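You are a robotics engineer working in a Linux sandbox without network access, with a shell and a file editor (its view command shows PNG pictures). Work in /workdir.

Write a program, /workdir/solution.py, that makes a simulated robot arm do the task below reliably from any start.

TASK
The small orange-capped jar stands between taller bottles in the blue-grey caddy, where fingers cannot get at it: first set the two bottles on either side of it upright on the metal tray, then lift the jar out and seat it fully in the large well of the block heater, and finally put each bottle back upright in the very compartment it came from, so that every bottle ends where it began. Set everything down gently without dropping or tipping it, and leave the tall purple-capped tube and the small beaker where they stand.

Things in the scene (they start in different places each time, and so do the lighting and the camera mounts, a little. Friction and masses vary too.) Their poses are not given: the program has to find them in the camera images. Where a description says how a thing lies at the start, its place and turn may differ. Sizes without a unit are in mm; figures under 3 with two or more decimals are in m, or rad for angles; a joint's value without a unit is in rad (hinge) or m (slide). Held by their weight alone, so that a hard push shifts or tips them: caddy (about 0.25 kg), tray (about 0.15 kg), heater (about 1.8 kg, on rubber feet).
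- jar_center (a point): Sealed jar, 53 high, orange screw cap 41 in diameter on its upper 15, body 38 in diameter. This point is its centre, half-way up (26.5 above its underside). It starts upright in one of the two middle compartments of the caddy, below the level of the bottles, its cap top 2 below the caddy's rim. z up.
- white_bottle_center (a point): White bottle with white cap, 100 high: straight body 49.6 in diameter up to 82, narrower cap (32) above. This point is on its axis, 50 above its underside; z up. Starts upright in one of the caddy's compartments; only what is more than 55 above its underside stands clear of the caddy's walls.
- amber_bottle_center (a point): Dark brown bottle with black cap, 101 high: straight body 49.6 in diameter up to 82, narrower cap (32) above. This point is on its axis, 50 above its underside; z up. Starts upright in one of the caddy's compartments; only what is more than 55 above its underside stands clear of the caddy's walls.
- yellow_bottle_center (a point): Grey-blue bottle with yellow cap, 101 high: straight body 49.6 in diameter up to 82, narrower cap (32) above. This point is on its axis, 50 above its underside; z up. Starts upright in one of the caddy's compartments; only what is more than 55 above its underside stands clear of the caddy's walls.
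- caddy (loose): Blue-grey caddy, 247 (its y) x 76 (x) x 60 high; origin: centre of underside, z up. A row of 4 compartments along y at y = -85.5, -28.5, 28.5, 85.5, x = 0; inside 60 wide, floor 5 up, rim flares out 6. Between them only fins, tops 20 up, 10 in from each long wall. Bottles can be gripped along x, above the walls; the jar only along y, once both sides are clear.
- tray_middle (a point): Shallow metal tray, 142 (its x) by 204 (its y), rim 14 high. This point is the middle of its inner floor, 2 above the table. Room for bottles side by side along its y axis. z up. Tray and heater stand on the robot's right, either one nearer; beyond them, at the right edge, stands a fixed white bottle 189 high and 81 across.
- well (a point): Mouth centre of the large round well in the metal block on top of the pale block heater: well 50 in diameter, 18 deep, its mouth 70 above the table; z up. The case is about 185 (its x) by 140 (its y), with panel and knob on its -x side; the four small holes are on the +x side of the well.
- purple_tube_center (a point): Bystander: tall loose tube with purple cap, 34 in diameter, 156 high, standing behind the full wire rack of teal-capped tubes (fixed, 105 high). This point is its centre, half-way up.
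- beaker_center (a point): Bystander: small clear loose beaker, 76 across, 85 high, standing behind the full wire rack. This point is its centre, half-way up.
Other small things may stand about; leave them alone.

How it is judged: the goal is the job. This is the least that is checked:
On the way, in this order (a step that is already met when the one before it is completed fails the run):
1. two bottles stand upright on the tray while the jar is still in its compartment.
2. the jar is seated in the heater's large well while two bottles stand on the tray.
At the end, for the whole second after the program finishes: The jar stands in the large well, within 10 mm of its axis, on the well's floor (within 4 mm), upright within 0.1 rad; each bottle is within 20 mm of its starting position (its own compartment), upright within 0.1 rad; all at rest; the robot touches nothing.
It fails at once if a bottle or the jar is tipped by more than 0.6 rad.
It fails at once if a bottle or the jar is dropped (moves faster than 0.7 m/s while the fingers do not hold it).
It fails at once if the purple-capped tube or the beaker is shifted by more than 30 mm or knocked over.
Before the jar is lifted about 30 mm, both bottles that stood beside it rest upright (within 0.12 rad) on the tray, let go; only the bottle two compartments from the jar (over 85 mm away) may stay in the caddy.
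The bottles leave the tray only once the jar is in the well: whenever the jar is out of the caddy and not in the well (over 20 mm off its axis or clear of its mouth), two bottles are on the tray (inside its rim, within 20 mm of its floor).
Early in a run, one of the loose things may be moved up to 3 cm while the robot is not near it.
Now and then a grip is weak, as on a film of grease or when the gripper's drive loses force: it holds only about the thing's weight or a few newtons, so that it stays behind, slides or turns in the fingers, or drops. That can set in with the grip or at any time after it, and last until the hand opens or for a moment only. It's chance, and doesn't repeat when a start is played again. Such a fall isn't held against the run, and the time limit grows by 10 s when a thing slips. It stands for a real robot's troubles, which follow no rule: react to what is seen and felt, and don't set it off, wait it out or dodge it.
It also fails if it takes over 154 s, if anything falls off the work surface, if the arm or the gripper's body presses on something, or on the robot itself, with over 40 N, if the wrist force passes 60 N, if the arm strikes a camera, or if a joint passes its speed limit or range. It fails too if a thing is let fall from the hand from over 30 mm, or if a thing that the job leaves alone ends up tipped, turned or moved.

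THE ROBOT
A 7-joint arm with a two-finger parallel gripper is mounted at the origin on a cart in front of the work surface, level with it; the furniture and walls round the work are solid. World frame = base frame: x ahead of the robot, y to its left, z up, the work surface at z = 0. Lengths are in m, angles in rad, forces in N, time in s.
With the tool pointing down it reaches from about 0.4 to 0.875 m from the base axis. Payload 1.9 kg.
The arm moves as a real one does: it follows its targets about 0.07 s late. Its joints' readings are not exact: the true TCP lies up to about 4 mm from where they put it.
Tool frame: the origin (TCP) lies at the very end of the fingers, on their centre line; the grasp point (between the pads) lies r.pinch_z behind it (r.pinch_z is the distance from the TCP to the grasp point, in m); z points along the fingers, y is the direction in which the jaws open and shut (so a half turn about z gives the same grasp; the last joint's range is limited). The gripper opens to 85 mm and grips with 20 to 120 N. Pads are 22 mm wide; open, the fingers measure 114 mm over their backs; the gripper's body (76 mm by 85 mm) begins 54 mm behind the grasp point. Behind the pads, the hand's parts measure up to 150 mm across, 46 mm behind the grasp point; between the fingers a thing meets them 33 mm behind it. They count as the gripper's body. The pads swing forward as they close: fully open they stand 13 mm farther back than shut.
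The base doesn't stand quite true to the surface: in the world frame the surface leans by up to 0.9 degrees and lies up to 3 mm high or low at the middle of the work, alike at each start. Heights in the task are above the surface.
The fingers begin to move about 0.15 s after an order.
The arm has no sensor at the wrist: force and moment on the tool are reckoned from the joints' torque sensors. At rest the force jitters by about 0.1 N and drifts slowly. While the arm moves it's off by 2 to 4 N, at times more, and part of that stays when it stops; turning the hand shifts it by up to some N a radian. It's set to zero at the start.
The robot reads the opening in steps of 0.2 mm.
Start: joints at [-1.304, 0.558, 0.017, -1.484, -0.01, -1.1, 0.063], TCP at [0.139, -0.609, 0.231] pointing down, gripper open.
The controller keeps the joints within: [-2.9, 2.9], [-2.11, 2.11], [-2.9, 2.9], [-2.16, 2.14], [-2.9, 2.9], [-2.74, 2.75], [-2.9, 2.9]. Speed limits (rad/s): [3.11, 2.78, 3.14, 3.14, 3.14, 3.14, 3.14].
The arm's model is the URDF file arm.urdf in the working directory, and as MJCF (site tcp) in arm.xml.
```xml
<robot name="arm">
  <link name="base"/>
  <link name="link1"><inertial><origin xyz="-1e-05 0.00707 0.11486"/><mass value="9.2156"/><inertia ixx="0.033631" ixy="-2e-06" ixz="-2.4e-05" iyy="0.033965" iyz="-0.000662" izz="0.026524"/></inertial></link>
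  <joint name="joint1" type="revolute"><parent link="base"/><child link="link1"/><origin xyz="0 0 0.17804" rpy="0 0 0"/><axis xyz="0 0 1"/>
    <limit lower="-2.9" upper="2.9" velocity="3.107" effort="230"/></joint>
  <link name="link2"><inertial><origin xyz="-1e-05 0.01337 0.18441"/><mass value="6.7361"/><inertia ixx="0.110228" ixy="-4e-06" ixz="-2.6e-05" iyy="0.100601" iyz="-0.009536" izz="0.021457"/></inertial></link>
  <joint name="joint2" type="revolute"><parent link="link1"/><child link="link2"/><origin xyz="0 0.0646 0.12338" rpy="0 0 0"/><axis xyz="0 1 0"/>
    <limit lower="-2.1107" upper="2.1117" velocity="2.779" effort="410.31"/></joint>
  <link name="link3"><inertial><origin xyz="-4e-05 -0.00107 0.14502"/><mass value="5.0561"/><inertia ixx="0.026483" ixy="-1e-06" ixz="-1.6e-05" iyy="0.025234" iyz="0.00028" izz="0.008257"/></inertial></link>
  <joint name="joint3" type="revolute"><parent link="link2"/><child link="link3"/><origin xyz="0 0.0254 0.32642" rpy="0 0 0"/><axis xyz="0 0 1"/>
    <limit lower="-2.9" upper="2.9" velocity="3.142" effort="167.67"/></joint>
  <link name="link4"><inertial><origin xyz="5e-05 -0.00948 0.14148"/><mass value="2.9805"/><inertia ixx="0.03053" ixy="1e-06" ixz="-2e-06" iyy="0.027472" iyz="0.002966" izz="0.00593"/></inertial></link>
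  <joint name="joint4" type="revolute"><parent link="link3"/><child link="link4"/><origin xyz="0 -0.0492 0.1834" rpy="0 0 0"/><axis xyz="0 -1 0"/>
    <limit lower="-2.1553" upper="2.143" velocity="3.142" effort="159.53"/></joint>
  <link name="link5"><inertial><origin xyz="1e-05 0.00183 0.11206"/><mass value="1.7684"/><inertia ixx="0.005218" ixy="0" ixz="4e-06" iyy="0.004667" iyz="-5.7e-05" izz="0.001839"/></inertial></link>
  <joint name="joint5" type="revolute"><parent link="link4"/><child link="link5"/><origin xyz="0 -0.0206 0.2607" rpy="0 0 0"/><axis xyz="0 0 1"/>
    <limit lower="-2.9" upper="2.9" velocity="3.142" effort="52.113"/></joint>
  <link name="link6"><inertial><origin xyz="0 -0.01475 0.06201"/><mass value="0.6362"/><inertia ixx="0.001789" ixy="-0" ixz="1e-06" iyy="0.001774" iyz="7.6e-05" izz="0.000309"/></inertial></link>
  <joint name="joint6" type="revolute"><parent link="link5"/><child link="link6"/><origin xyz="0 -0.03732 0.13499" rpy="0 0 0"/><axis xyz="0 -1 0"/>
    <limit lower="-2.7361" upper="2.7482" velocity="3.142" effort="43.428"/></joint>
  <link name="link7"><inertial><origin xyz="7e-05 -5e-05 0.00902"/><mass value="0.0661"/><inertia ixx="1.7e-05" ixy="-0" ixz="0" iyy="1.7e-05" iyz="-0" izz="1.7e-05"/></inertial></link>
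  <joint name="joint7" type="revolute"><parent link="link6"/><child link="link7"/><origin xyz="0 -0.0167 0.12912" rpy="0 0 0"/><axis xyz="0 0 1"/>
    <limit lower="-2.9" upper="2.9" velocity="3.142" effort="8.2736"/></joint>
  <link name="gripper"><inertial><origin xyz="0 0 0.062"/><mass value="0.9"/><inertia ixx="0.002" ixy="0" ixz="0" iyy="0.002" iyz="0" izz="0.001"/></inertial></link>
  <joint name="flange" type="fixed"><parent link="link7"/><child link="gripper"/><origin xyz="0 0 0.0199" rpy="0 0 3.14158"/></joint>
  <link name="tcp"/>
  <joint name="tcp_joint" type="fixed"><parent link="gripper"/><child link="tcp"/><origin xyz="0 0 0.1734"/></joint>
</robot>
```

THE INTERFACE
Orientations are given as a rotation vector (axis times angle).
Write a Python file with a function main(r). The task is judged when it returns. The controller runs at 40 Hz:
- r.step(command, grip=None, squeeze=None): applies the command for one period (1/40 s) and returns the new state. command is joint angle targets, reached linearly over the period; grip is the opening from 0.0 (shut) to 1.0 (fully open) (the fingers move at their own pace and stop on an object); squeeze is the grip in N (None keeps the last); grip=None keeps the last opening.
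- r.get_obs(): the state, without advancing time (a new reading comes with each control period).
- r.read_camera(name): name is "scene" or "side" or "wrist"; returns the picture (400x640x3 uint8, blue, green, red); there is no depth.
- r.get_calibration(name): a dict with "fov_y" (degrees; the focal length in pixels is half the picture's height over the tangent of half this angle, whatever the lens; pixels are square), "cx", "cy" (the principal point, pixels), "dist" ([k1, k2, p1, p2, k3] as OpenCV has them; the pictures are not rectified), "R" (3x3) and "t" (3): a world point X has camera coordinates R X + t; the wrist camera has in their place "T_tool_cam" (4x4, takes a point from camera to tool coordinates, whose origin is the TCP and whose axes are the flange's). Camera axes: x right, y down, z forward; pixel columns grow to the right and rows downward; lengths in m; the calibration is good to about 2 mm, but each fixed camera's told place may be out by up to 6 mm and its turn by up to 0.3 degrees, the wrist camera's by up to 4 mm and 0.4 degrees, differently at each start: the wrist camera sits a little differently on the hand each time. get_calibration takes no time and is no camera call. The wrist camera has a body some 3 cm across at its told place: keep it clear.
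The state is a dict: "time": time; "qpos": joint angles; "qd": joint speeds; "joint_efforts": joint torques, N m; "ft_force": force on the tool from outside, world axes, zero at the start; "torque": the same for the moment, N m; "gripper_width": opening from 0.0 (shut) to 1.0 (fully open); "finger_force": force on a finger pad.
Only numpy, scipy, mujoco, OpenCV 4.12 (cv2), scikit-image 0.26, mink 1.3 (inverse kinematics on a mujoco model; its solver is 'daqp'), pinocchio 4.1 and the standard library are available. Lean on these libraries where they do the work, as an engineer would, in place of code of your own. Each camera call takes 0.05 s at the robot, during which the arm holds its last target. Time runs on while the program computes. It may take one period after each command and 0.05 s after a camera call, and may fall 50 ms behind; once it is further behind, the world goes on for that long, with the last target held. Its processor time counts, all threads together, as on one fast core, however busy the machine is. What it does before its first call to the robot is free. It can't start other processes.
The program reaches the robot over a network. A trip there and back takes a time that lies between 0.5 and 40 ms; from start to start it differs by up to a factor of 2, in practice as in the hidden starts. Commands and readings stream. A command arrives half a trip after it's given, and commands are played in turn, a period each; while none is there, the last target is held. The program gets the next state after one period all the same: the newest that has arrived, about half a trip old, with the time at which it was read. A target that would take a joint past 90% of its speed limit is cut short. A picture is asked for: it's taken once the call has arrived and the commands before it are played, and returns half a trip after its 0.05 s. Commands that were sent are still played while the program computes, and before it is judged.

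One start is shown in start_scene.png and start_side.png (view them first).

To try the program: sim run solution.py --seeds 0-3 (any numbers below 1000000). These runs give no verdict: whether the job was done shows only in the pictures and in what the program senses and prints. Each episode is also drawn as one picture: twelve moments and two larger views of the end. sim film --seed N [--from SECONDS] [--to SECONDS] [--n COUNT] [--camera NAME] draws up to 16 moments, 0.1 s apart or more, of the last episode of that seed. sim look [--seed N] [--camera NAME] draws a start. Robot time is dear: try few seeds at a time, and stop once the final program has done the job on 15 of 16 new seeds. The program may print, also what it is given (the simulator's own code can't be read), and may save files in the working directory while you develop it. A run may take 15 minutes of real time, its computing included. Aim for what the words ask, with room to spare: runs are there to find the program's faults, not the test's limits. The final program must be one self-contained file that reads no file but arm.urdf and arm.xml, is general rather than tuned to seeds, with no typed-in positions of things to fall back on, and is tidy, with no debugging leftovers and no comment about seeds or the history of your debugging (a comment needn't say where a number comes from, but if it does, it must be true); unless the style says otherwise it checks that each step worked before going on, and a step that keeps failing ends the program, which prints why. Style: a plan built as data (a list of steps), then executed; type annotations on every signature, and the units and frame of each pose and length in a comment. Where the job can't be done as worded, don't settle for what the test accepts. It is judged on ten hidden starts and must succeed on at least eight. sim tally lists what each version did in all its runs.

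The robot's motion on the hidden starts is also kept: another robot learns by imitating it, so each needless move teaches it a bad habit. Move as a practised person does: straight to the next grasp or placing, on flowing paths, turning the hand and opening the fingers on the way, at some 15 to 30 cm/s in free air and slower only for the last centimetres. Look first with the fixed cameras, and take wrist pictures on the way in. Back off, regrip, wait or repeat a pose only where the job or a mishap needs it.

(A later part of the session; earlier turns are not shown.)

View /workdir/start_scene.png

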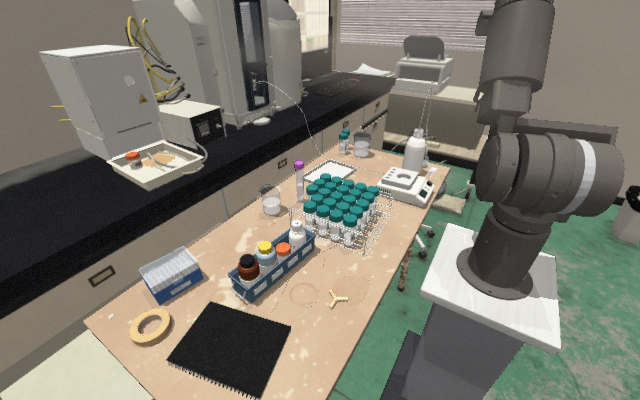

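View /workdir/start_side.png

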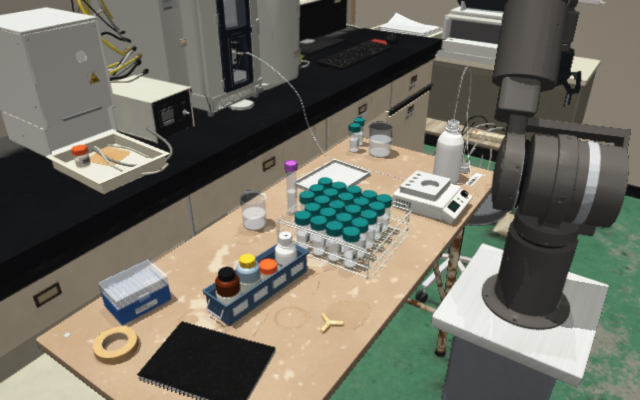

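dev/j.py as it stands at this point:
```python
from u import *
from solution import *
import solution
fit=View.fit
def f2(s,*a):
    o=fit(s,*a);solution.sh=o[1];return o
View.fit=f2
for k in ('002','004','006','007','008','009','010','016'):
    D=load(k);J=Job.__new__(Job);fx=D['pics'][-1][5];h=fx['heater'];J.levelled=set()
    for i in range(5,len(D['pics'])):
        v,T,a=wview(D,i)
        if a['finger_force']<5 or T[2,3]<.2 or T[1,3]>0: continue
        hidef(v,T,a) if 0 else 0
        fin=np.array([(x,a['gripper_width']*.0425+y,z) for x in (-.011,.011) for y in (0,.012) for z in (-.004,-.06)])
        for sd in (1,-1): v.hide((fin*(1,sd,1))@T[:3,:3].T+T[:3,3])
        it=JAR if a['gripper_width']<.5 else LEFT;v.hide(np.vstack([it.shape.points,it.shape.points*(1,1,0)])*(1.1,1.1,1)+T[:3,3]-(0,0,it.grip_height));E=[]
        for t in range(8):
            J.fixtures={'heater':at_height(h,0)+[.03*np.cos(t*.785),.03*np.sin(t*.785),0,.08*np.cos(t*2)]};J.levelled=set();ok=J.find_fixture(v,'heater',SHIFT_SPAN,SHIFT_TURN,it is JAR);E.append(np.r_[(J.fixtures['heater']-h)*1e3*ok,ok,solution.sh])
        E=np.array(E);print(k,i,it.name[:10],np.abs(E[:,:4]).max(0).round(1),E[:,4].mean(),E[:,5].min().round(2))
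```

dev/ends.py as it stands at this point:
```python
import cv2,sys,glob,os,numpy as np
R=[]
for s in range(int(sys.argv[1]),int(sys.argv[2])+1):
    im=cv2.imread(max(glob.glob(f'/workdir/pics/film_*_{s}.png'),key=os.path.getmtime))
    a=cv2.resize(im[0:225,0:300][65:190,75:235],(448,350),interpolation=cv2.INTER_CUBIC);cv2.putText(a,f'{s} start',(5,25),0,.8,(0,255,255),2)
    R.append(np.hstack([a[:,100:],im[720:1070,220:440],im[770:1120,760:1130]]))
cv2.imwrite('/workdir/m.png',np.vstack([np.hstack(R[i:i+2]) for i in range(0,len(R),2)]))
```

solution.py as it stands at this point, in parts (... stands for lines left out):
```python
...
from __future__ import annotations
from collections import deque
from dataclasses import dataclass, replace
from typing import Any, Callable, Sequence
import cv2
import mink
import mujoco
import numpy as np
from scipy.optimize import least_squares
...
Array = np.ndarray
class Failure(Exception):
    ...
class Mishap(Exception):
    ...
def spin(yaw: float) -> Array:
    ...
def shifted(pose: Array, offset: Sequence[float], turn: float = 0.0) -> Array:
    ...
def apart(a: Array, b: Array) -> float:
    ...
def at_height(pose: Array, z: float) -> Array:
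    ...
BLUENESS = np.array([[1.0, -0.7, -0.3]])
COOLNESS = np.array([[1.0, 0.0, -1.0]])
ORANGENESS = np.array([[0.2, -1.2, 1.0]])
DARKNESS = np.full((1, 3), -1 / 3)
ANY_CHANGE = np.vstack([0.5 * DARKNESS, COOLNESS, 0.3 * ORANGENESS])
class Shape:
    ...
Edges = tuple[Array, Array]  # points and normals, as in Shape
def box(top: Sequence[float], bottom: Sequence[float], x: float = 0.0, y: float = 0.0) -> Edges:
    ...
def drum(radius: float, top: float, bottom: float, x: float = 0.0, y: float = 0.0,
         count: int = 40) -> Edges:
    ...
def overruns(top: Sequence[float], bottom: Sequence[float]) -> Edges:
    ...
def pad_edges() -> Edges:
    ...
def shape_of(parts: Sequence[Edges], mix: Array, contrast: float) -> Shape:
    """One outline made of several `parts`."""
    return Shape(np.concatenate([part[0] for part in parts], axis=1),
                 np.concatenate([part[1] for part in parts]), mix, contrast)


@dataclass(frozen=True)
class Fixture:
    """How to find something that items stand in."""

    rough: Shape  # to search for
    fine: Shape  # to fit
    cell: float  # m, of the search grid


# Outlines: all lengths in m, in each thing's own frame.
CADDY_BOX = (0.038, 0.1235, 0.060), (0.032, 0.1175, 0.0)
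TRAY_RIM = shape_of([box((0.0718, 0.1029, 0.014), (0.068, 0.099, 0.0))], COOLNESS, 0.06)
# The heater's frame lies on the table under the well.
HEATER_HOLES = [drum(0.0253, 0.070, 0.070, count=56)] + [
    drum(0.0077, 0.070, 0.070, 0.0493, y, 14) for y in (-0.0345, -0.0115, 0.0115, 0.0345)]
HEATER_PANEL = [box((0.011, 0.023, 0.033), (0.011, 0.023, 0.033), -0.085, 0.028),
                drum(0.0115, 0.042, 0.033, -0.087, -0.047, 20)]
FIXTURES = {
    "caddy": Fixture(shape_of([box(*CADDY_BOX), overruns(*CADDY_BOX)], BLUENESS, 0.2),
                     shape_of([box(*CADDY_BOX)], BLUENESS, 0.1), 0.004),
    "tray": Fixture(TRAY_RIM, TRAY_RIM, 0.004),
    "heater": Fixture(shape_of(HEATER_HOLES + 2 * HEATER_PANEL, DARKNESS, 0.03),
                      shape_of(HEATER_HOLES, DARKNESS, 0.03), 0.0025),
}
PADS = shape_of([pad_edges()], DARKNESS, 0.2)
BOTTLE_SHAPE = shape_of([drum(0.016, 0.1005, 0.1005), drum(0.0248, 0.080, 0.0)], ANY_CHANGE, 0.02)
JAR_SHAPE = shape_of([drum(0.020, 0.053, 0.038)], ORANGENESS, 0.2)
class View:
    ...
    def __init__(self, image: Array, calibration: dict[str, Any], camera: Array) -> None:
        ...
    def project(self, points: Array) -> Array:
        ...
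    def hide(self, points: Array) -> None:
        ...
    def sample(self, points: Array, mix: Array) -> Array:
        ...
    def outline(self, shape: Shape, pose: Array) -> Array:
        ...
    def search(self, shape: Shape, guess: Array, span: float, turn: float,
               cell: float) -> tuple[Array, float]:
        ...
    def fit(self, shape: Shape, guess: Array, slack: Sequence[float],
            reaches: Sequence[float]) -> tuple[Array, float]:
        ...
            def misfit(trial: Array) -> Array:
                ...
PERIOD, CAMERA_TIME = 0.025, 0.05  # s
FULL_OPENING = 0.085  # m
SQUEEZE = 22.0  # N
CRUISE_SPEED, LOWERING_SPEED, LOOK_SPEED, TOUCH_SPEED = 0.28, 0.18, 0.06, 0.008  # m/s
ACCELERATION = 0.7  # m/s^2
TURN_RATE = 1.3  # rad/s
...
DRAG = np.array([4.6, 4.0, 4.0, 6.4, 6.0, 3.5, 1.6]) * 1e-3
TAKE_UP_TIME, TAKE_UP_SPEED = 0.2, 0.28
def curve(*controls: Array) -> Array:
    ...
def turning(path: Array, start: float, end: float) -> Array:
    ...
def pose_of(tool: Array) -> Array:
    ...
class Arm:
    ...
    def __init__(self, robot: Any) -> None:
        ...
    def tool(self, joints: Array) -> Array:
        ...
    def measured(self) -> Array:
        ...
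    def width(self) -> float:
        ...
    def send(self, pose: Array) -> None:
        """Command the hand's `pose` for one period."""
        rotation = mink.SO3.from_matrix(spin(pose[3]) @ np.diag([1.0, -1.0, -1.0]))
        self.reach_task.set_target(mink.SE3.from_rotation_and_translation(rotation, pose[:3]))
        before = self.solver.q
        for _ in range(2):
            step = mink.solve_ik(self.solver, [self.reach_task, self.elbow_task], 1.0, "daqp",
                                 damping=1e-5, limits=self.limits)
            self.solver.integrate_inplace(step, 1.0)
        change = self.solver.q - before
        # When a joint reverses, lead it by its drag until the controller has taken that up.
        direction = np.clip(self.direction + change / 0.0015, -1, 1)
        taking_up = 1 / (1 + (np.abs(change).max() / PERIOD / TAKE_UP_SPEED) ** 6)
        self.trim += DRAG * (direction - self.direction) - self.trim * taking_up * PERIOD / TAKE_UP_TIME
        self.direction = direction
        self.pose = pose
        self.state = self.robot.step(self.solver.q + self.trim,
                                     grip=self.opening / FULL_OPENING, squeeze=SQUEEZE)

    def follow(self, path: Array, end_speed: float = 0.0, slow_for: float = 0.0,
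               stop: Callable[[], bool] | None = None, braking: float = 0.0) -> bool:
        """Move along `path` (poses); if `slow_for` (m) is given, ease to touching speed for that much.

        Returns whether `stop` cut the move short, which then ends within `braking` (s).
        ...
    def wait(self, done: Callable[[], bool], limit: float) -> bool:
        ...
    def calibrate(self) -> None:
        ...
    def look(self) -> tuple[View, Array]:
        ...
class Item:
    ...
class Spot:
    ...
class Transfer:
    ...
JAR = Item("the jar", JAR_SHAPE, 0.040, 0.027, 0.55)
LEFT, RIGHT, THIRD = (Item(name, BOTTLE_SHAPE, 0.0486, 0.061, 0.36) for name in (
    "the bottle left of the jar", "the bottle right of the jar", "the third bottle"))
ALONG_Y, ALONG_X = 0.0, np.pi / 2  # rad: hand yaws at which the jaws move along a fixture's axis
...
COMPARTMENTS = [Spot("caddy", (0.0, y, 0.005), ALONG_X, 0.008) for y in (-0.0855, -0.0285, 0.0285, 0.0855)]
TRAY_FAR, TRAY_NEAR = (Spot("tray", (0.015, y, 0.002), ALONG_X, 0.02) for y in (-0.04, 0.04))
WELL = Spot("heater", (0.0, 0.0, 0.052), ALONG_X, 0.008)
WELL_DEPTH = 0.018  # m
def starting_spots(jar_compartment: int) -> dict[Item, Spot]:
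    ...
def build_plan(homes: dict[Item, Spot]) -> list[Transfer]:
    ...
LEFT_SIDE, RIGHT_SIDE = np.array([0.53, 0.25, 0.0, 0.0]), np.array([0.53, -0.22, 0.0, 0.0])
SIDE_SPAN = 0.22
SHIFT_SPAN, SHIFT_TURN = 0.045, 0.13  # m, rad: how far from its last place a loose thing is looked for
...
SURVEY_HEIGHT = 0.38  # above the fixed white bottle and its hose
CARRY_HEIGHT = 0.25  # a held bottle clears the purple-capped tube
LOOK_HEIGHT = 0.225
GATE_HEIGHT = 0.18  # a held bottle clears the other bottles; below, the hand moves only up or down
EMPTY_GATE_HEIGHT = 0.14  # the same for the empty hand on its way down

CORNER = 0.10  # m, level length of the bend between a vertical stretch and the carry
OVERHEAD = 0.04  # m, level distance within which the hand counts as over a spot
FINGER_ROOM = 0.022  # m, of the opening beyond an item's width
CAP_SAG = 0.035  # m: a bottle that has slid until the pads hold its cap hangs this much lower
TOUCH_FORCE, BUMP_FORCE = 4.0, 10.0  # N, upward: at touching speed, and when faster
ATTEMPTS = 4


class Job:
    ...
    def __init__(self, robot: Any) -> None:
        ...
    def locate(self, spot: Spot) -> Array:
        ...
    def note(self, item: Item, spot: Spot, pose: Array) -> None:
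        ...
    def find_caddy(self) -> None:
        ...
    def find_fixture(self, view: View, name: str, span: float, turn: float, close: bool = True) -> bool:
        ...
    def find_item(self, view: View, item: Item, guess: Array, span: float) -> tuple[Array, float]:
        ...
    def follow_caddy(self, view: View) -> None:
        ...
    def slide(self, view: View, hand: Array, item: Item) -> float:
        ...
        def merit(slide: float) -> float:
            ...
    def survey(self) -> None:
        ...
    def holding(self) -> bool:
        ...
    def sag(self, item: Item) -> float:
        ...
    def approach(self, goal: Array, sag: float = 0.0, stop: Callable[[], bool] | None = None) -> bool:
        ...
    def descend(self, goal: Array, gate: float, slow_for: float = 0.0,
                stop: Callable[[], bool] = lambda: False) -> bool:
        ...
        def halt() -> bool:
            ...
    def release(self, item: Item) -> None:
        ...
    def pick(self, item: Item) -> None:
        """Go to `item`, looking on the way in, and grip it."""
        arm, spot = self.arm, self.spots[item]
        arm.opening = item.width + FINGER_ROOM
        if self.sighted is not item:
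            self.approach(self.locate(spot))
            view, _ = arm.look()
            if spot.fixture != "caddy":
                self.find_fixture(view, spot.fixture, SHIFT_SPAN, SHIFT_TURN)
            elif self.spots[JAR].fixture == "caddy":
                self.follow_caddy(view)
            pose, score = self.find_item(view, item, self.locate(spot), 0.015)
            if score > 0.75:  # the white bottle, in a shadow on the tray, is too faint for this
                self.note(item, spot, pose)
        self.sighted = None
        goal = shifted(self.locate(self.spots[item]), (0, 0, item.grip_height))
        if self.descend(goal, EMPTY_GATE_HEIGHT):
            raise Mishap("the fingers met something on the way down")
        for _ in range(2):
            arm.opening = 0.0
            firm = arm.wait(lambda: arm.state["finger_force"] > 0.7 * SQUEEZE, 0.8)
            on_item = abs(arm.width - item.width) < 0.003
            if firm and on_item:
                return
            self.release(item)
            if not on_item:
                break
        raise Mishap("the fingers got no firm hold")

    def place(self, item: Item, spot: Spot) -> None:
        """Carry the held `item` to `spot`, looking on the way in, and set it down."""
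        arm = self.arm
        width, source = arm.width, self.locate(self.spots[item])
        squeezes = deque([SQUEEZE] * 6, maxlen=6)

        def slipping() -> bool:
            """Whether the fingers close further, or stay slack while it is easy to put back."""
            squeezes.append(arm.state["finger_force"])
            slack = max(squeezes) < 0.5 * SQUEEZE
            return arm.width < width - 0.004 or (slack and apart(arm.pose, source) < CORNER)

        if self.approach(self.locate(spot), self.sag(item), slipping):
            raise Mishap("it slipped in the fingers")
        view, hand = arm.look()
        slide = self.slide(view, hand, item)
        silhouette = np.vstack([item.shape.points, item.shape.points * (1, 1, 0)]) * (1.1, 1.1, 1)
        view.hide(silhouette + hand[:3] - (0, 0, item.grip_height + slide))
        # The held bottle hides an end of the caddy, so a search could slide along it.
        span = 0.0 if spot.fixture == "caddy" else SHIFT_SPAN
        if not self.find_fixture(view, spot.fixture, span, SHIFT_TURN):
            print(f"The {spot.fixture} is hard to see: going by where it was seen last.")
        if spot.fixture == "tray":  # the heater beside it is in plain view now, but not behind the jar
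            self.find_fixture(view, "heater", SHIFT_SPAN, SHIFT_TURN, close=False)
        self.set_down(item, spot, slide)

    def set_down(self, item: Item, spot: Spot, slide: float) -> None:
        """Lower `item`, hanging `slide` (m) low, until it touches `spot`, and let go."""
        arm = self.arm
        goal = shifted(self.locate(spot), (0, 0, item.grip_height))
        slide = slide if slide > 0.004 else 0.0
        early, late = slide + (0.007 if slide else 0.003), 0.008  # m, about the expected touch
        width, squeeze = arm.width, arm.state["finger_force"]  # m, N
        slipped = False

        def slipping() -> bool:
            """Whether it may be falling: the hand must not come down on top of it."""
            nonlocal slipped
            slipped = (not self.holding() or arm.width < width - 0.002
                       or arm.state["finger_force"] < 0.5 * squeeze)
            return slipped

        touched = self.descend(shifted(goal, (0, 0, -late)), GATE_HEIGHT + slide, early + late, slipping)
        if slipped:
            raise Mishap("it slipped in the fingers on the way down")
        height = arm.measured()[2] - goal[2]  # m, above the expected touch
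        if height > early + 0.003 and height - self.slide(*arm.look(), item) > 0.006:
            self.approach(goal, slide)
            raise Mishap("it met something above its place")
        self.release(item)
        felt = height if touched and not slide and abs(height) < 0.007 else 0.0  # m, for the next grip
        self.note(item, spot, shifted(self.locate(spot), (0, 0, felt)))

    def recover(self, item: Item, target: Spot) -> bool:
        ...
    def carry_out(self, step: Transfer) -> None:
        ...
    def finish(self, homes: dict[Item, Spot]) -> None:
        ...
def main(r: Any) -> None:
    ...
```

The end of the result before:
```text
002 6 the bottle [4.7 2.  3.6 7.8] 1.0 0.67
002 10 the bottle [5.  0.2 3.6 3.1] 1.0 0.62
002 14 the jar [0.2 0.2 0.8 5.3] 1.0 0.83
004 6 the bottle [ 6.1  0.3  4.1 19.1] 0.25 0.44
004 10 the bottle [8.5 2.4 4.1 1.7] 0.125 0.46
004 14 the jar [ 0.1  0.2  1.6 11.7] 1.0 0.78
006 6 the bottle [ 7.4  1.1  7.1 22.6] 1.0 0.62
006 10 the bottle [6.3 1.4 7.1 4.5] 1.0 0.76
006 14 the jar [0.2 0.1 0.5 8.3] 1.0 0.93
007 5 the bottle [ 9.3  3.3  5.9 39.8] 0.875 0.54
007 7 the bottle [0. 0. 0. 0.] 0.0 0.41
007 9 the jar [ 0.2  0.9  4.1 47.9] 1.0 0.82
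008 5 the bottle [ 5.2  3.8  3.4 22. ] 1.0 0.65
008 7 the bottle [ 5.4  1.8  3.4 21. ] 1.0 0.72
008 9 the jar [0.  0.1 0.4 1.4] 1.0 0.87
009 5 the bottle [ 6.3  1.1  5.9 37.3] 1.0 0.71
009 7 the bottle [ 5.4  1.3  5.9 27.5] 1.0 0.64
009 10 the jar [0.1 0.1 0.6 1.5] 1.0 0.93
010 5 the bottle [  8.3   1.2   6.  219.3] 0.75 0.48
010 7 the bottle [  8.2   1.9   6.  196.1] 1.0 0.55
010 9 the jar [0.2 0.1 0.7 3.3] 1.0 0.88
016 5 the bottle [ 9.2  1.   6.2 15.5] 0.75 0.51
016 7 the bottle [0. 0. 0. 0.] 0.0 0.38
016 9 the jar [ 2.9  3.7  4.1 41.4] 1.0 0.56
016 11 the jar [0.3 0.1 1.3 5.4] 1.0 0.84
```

```bash
cd /workdir; python - <<'E'
s=open('solution.py').read()
def rep(a,b):
    global s
    assert a in s,a
    s=s.replace(a,b)
a=s.index("        if self.approach(self.locate(spot), self.sag(item), slipping):");b=s.index("    def set_down(")
s=s[:a]+'''        for _ in range(2):
            expected = self.locate(spot)
            if self.approach(expected, self.sag(item), slipping):
                raise Mishap("it slipped in the fingers")
            view, hand = arm.look()
            slide = self.slide(view, hand, item)
            silhouette = np.vstack([item.shape.points, item.shape.points * (1, 1, 0)]) * (1.1, 1.1, 1)
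            view.hide(silhouette + hand[:3] - (0, 0, item.grip_height + slide))
            # The held bottle hides an end of the caddy, so a search could slide along it.
            span = 0.0 if spot.fixture == "caddy" else SHIFT_SPAN
            seen = self.find_fixture(view, spot.fixture, span, SHIFT_TURN)
            # A well that has been moved may be hidden by the jar: look again from right above it.
            if spot.fixture != "heater" or (seen and apart(expected, self.locate(spot)) < 0.015):
                break
        if not seen:
            print(f"The {spot.fixture} is hard to see: going by where it was seen last.")
        self.set_down(item, spot, slide)

'''+s[b:]
rep("OVERHEAD = 0.04","OVERHEAD = 0.06")
rep('''HEATER_PANEL = [box((0.011, 0.023, 0.033), (0.011, 0.023, 0.033), -0.085, 0.028),
                drum(0.0115, 0.042, 0.033, -0.087, -0.047, 20)]''','''HEATER_DISPLAY = box((0.011, 0.023, 0.033), (0.011, 0.023, 0.033), -0.085, 0.028)
HEATER_KNOB = drum(0.0115, 0.042, 0.033, -0.087, -0.047, 20)''')
rep("2 * HEATER_PANEL","2 * [HEATER_DISPLAY, HEATER_KNOB]")
rep("shape_of(HEATER_HOLES, DARKNESS","shape_of(HEATER_HOLES + [HEATER_DISPLAY], DARKNESS")
open('solution.py','w').write(s)
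E
python dev/j.py | grep jar;  sim run dev/wrap.py --seeds 106 | grep -v item
```

```text
002 14 the jar [0.1 0.2 0.7 4.1] 1.0 0.85
004 14 the jar [0.5 0.3 1.9 3.4] 1.0 0.78
006 14 the jar [ 0.1  0.4  1.7 10.7] 1.0 0.94
007 9 the jar [0.1 0.1 0.3 3.7] 1.0 0.9
008 9 the jar [0.1 0.1 0.2 3.8] 1.0 0.91
009 10 the jar [0.2 0.2 0.9 1.5] 1.0 0.95
010 9 the jar [0.2 0.3 1.3 3.8] 1.0 0.88
016 9 the jar [0.8 1.2 0.4 4.1] 1.0 0.81
016 11 the jar [0.2 0.1 0.4 3.8] 1.0 0.91
seed 106: ran (50.83 s, 0.1 s of it while the program computed)
  peaks (forces smoothed over 0.04 s; joint_speed as a share of its limit): {'wrist_N': 28.17, 'joint_speed': 0.55}
  printed:
    log 017_94467
      2.8 tray True [ 0.3836 -0.2251  0.      0.1422] share 1.00
      2.8 heater True [ 0.6311 -0.2193  0.      0.1305] share 0.96
      5.2 caddy True [ 0.4498  0.2858 -0.0003 -0.3881] share 0.99
      9.7 tray True [ 0.3803 -0.2276 -0.0024  0.1418] share 1.00
     11.7   touch True [-0.1 -0.3 -1.2]
     18.4 tray True [ 0.3794 -0.2266 -0.0024  0.1408] share 1.00
     20.4   touch True [-0.4  0.1 -0.1]
     28.3 heater True [ 0.6372 -0.243  -0.0058  0.151 ] share 0.79
     28.8 heater True [ 0.6375 -0.2436 -0.0058  0.1458] share 0.91
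     30.7   touch True [-0.2 -1.1  0.1]
     32.9 tray True [ 0.3803 -0.2275 -0.0024  0.1427] share 0.97
            slide -6
     36.6 caddy True [ 0.4499  0.2854 -0.0003 -0.3874] share 1.00
     38.7   touch True [ 0.3 -0.1 -1.6]
     41.7 tray True [ 0.3804 -0.2265 -0.0024  0.1422] share 1.00
     46.1 caddy True [ 0.4497  0.2856 -0.0003 -0.388 ] share 0.93
     48.2   touch True [-0.   0.4 -1.4]
    Done.
seed 106 drawn, picture: /workdir/pics/film_42_106.png
1 run
```

```bash
cd /workdir; python - <<'E'
s=open('solution.py').read()
a=s.index("            seen = self.find_fixture(view, spot.fixture");b=s.index("        self.set_down(item, spot, slide)\n\n    def set_down")
s=s[:a]+'''            if self.find_fixture(view, spot.fixture, span, SHIFT_TURN):
                break
        else:
            print(f"The {spot.fixture} is hard to see: going by where it was seen last.")
'''+s[b:]
s=s.replace('''        for _ in range(2):
            expected = self.locate(spot)
            if self.approach(expected, self.sag(item), slipping):''','''        for _ in range(2):  # a second look, from right above, only if the first shows too little
            if self.approach(self.locate(spot), self.sag(item), slipping):''')
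open('solution.py','w').write(s)
s=open('dev/ends.py').read().replace("[65:190,75:235],(448,350)","[60:185,70:230],(448,350)").replace("a[:,100:]","a[:,:400]")
open('dev/ends.py','w').write(s)
E
sim run solution.py --seeds 200-203 | grep -v drawn; sim run solution.py --seeds 204-207 | grep -v drawn; python dev/ends.py 200 207
```

View /workdir/m.png

```text
seed 200: ran (53.46 s, 0.08 s of it while the program computed)
  peaks (forces smoothed over 0.04 s; joint_speed as a share of its limit): {'wrist_N': 24.78, 'joint_speed': 0.47}
  printed:
    Done.
seed 201: ran (48.32 s, 0.07 s of it while the program computed)
  peaks (forces smoothed over 0.04 s; joint_speed as a share of its limit): {'wrist_N': 14.34, 'joint_speed': 0.52}
  printed:
    Done.
seed 202: ran (50.36 s, 0.08 s of it while the program computed)
  peaks (forces smoothed over 0.04 s; joint_speed as a share of its limit): {'wrist_N': 22.63, 'joint_speed': 0.5}
  printed:
    Done.
seed 203: ran (51.15 s, 0.09 s of it while the program computed)
  peaks (forces smoothed over 0.04 s; joint_speed as a share of its limit): {'wrist_N': 21.24, 'joint_speed': 0.57}
  printed:
    Done.
4 run
seed 204: ran (52.54 s, 0.09 s of it while the program computed)
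  peaks (forces smoothed over 0.04 s; joint_speed as a share of its limit): {'wrist_N': 26.74, 'joint_speed': 0.52}
  printed:
    Done.
seed 205: ran (49.71 s, 0.07 s of it while the program computed)
  peaks (forces smoothed over 0.04 s; joint_speed as a share of its limit): {'wrist_N': 19.78, 'joint_speed': 0.59}
  printed:
    Done.
seed 206: ran (49.6 s, 0.07 s of it while the program computed)
  peaks (forces smoothed over 0.04 s; joint_speed as a share of its limit): {'wrist_N': 25.3, 'joint_speed': 0.56}
  printed:
    Done.
seed 207: ran (53.0 s, 0.08 s of it while the program computed)
  peaks (forces smoothed over 0.04 s; joint_speed as a share of its limit): {'wrist_N': 22.71, 'joint_speed': 0.49}
  printed:
    Done.
4 run
```

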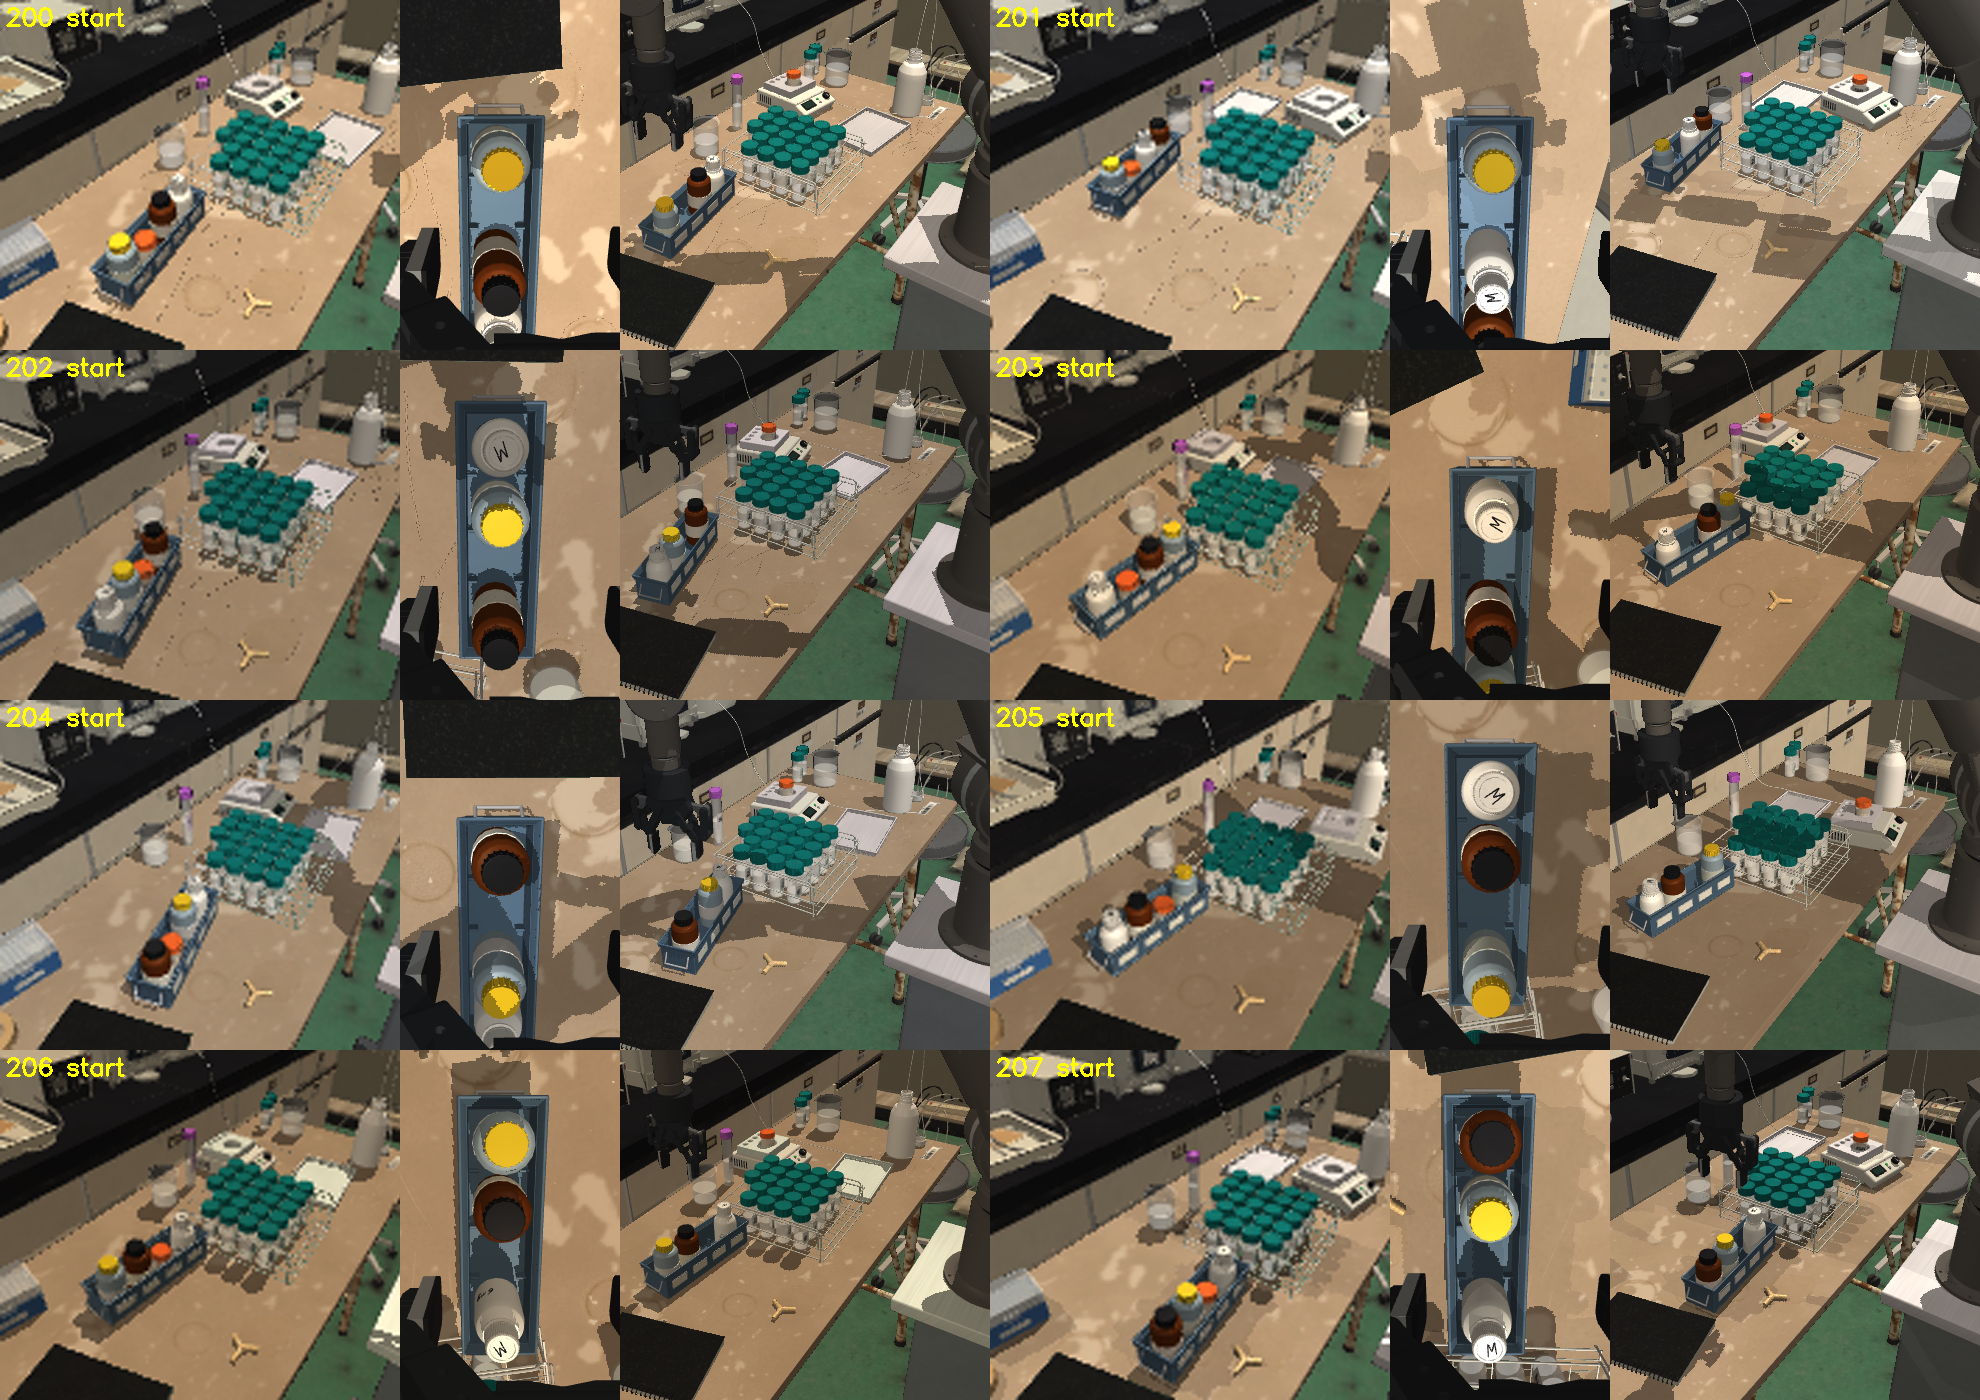

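```bash
cd /workdir; sim run solution.py --seeds 208-211 | grep -v drawn; sim run solution.py --seeds 212-215 | grep -v drawn; python dev/ends.py 208 215; sim tally
```

View /workdir/m.png

```text
seed 208: ran (47.61 s, 0.1 s of it while the program computed)
  peaks (forces smoothed over 0.04 s; joint_speed as a share of its limit): {'wrist_N': 16.88, 'joint_speed': 0.53}
  printed:
    Done.
seed 209: ran (51.72 s, 0.08 s of it while the program computed)
  peaks (forces smoothed over 0.04 s; joint_speed as a share of its limit): {'wrist_N': 19.98, 'joint_speed': 0.57}
  printed:
    Done.
seed 210: ran (52.07 s, 0.12 s of it while the program computed)
  peaks (forces smoothed over 0.04 s; joint_speed as a share of its limit): {'wrist_N': 14.64, 'joint_speed': 0.51}
  printed:
    Done.
seed 211: ran (51.08 s, 0.09 s of it while the program computed)
  peaks (forces smoothed over 0.04 s; joint_speed as a share of its limit): {'wrist_N': 21.48, 'joint_speed': 0.49}
  printed:
    Done.
4 run
seed 212: ran (51.45 s, 0.09 s of it while the program computed)
  peaks (forces smoothed over 0.04 s; joint_speed as a share of its limit): {'wrist_N': 18.71, 'joint_speed': 0.54}
  printed:
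    Moving the jar: it slipped in the fingers on the way down.
    Done.
seed 213: ran (50.94 s, 0.09 s of it while the program computed)
  peaks (forces smoothed over 0.04 s; joint_speed as a share of its limit): {'wrist_N': 23.6, 'joint_speed': 0.56}
  printed:
    Done.
seed 214: ran (52.99 s, 0.07 s of it while the program computed)
  peaks (forces smoothed over 0.04 s; joint_speed as a share of its limit): {'wrist_N': 15.47, 'joint_speed': 0.56}
  printed:
    Done.
seed 215: ran (51.14 s, 0.09 s of it while the program computed)
  peaks (forces smoothed over 0.04 s; joint_speed as a share of its limit): {'wrist_N': 16.97, 'joint_speed': 0.54}
  printed:
    Done.
4 run
versions 1-2: 3 runs
version 3, dev/wrap.py: 1 runs, on seeds 0; peak wrist force 63 N, highest fall 4 mm, largest shift of a thing to be left alone 558 mm
version 4, dev/track.py: 1 runs, on seeds 1; peak wrist force 2 N, highest fall 0 mm, largest shift of a thing to be left alone 0 mm
version 5, dev/track.py: 1 runs, on seeds 1; peak wrist force 2 N, highest fall 0 mm, largest shift of a thing to be left alone 0 mm
version 6, dev/wrap.py: 5 runs, on seeds 0-4; peak wrist force 37 N, highest fall 115 mm, largest shift of a thing to be left alone 630 mm
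version 7, dev/probe1.py: 12 runs, on seeds 10-21; peak wrist force 0 N, highest fall 0 mm, largest shift of a thing to be left alone 0 mm
version 8, dev/wrap.py: 6 runs, on seeds 1,4-6,106; peak wrist force 29 N, highest fall 0 mm, largest shift of a thing to be left alone 2 mm
version 9, dev/fault.py: 1 runs, on seeds 0; peak wrist force 15 N, highest fall 0 mm, largest shift of a thing to be left alone 2 mm
version 10, dev/fault.py: 1 runs, on seeds 2; peak wrist force 60 N, highest fall 33 mm, largest shift of a thing to be left alone 593 mm
version 11, dev/fault.py: 1 runs, on seeds 2; peak wrist force 51 N, highest fall 3 mm, largest shift of a thing to be left alone 3 mm
version 12, dev/fault.py: 2 runs, on seeds 6; peak wrist force 61 N, highest fall 35 mm, largest shift of a thing to be left alone 602 mm
version 13, solution.py: 8 runs, on seeds 100-107; peak wrist force 29 N, highest fall 0 mm, largest shift of a thing to be left alone 2 mm
version 14, solution.py as it stands: 16 runs, on seeds 200-215; peak wrist force 27 N, highest fall 0 mm, largest shift of a thing to be left alone 2 mm
```

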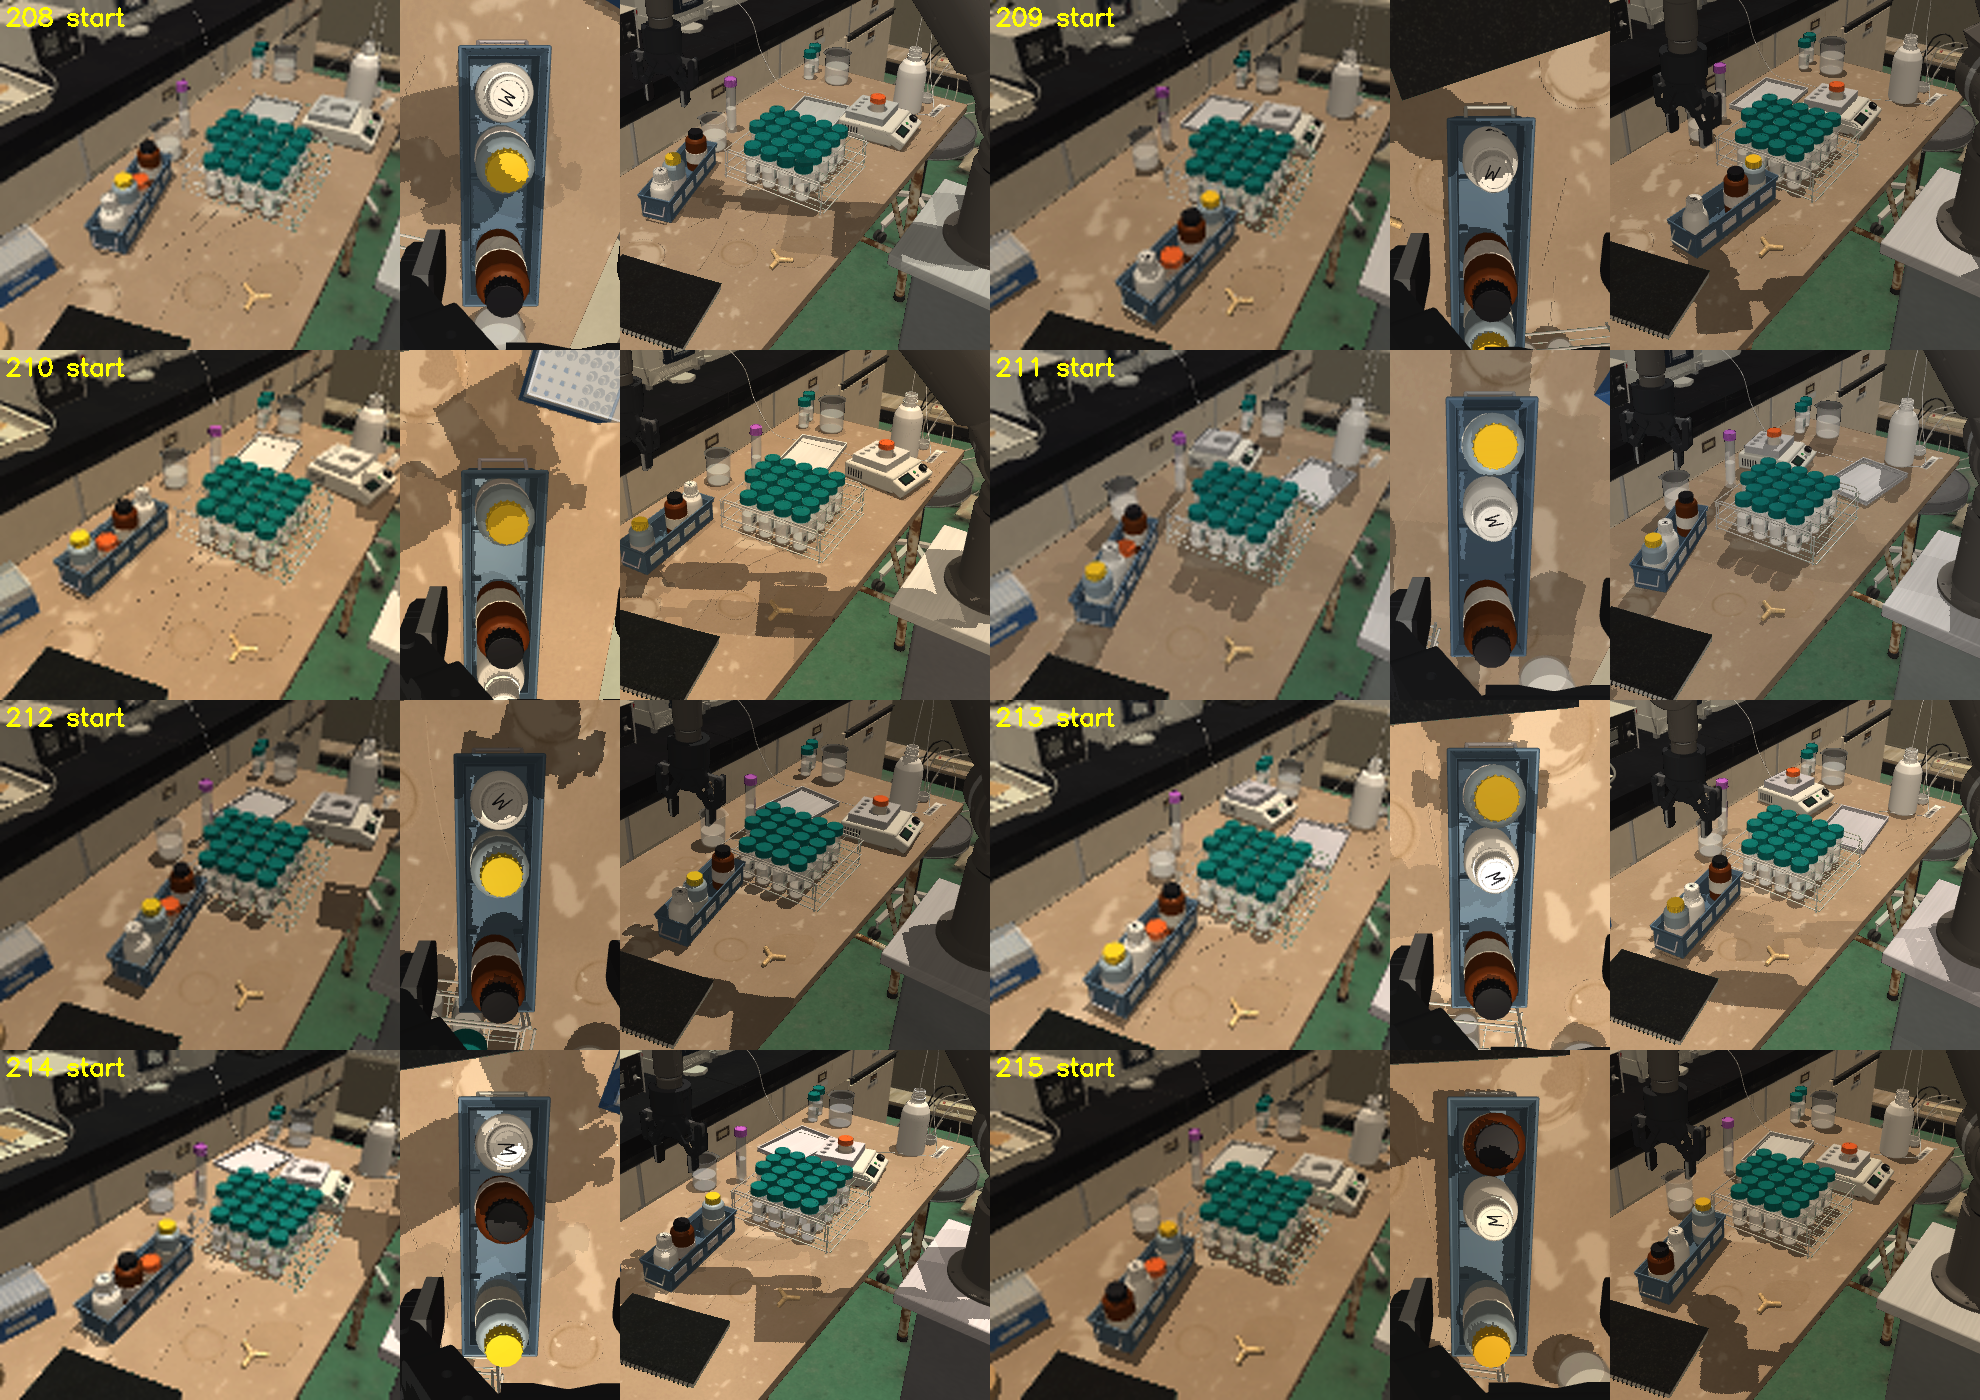

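```bash
cd /workdir; rm -rf m.png m0.png m1.png logs fx __pycache__; python - <<'E'
import ast
src=open('solution.py').read();t=ast.parse(src)
print([f.name for f in ast.walk(t) if isinstance(f,ast.FunctionDef) and (f.returns is None or any(a.annotation is None and a.arg!='self' for a in f.args.args))], len(src.splitlines()))
E
grep -n -i -e seed -e 'open(' -e 'print(' -e xml solution.py; sim tally | tail -1
```

```text
[] 804
287:        model = mujoco.MjModel.from_xml_path("arm.xml")
708:            print(f"The {spot.fixture} is hard to see: going by where it was seen last.")
780:                print(f"Moving {step.item.name}: {mishap}.")
802:        print("Done.")
804:        print(f"Stopped: {failure}.")
version 14, solution.py as it stands: 16 runs, on seeds 200-215; peak wrist force 27 N, highest fall 0 mm, largest shift of a thing to be left alone 2 mm
```

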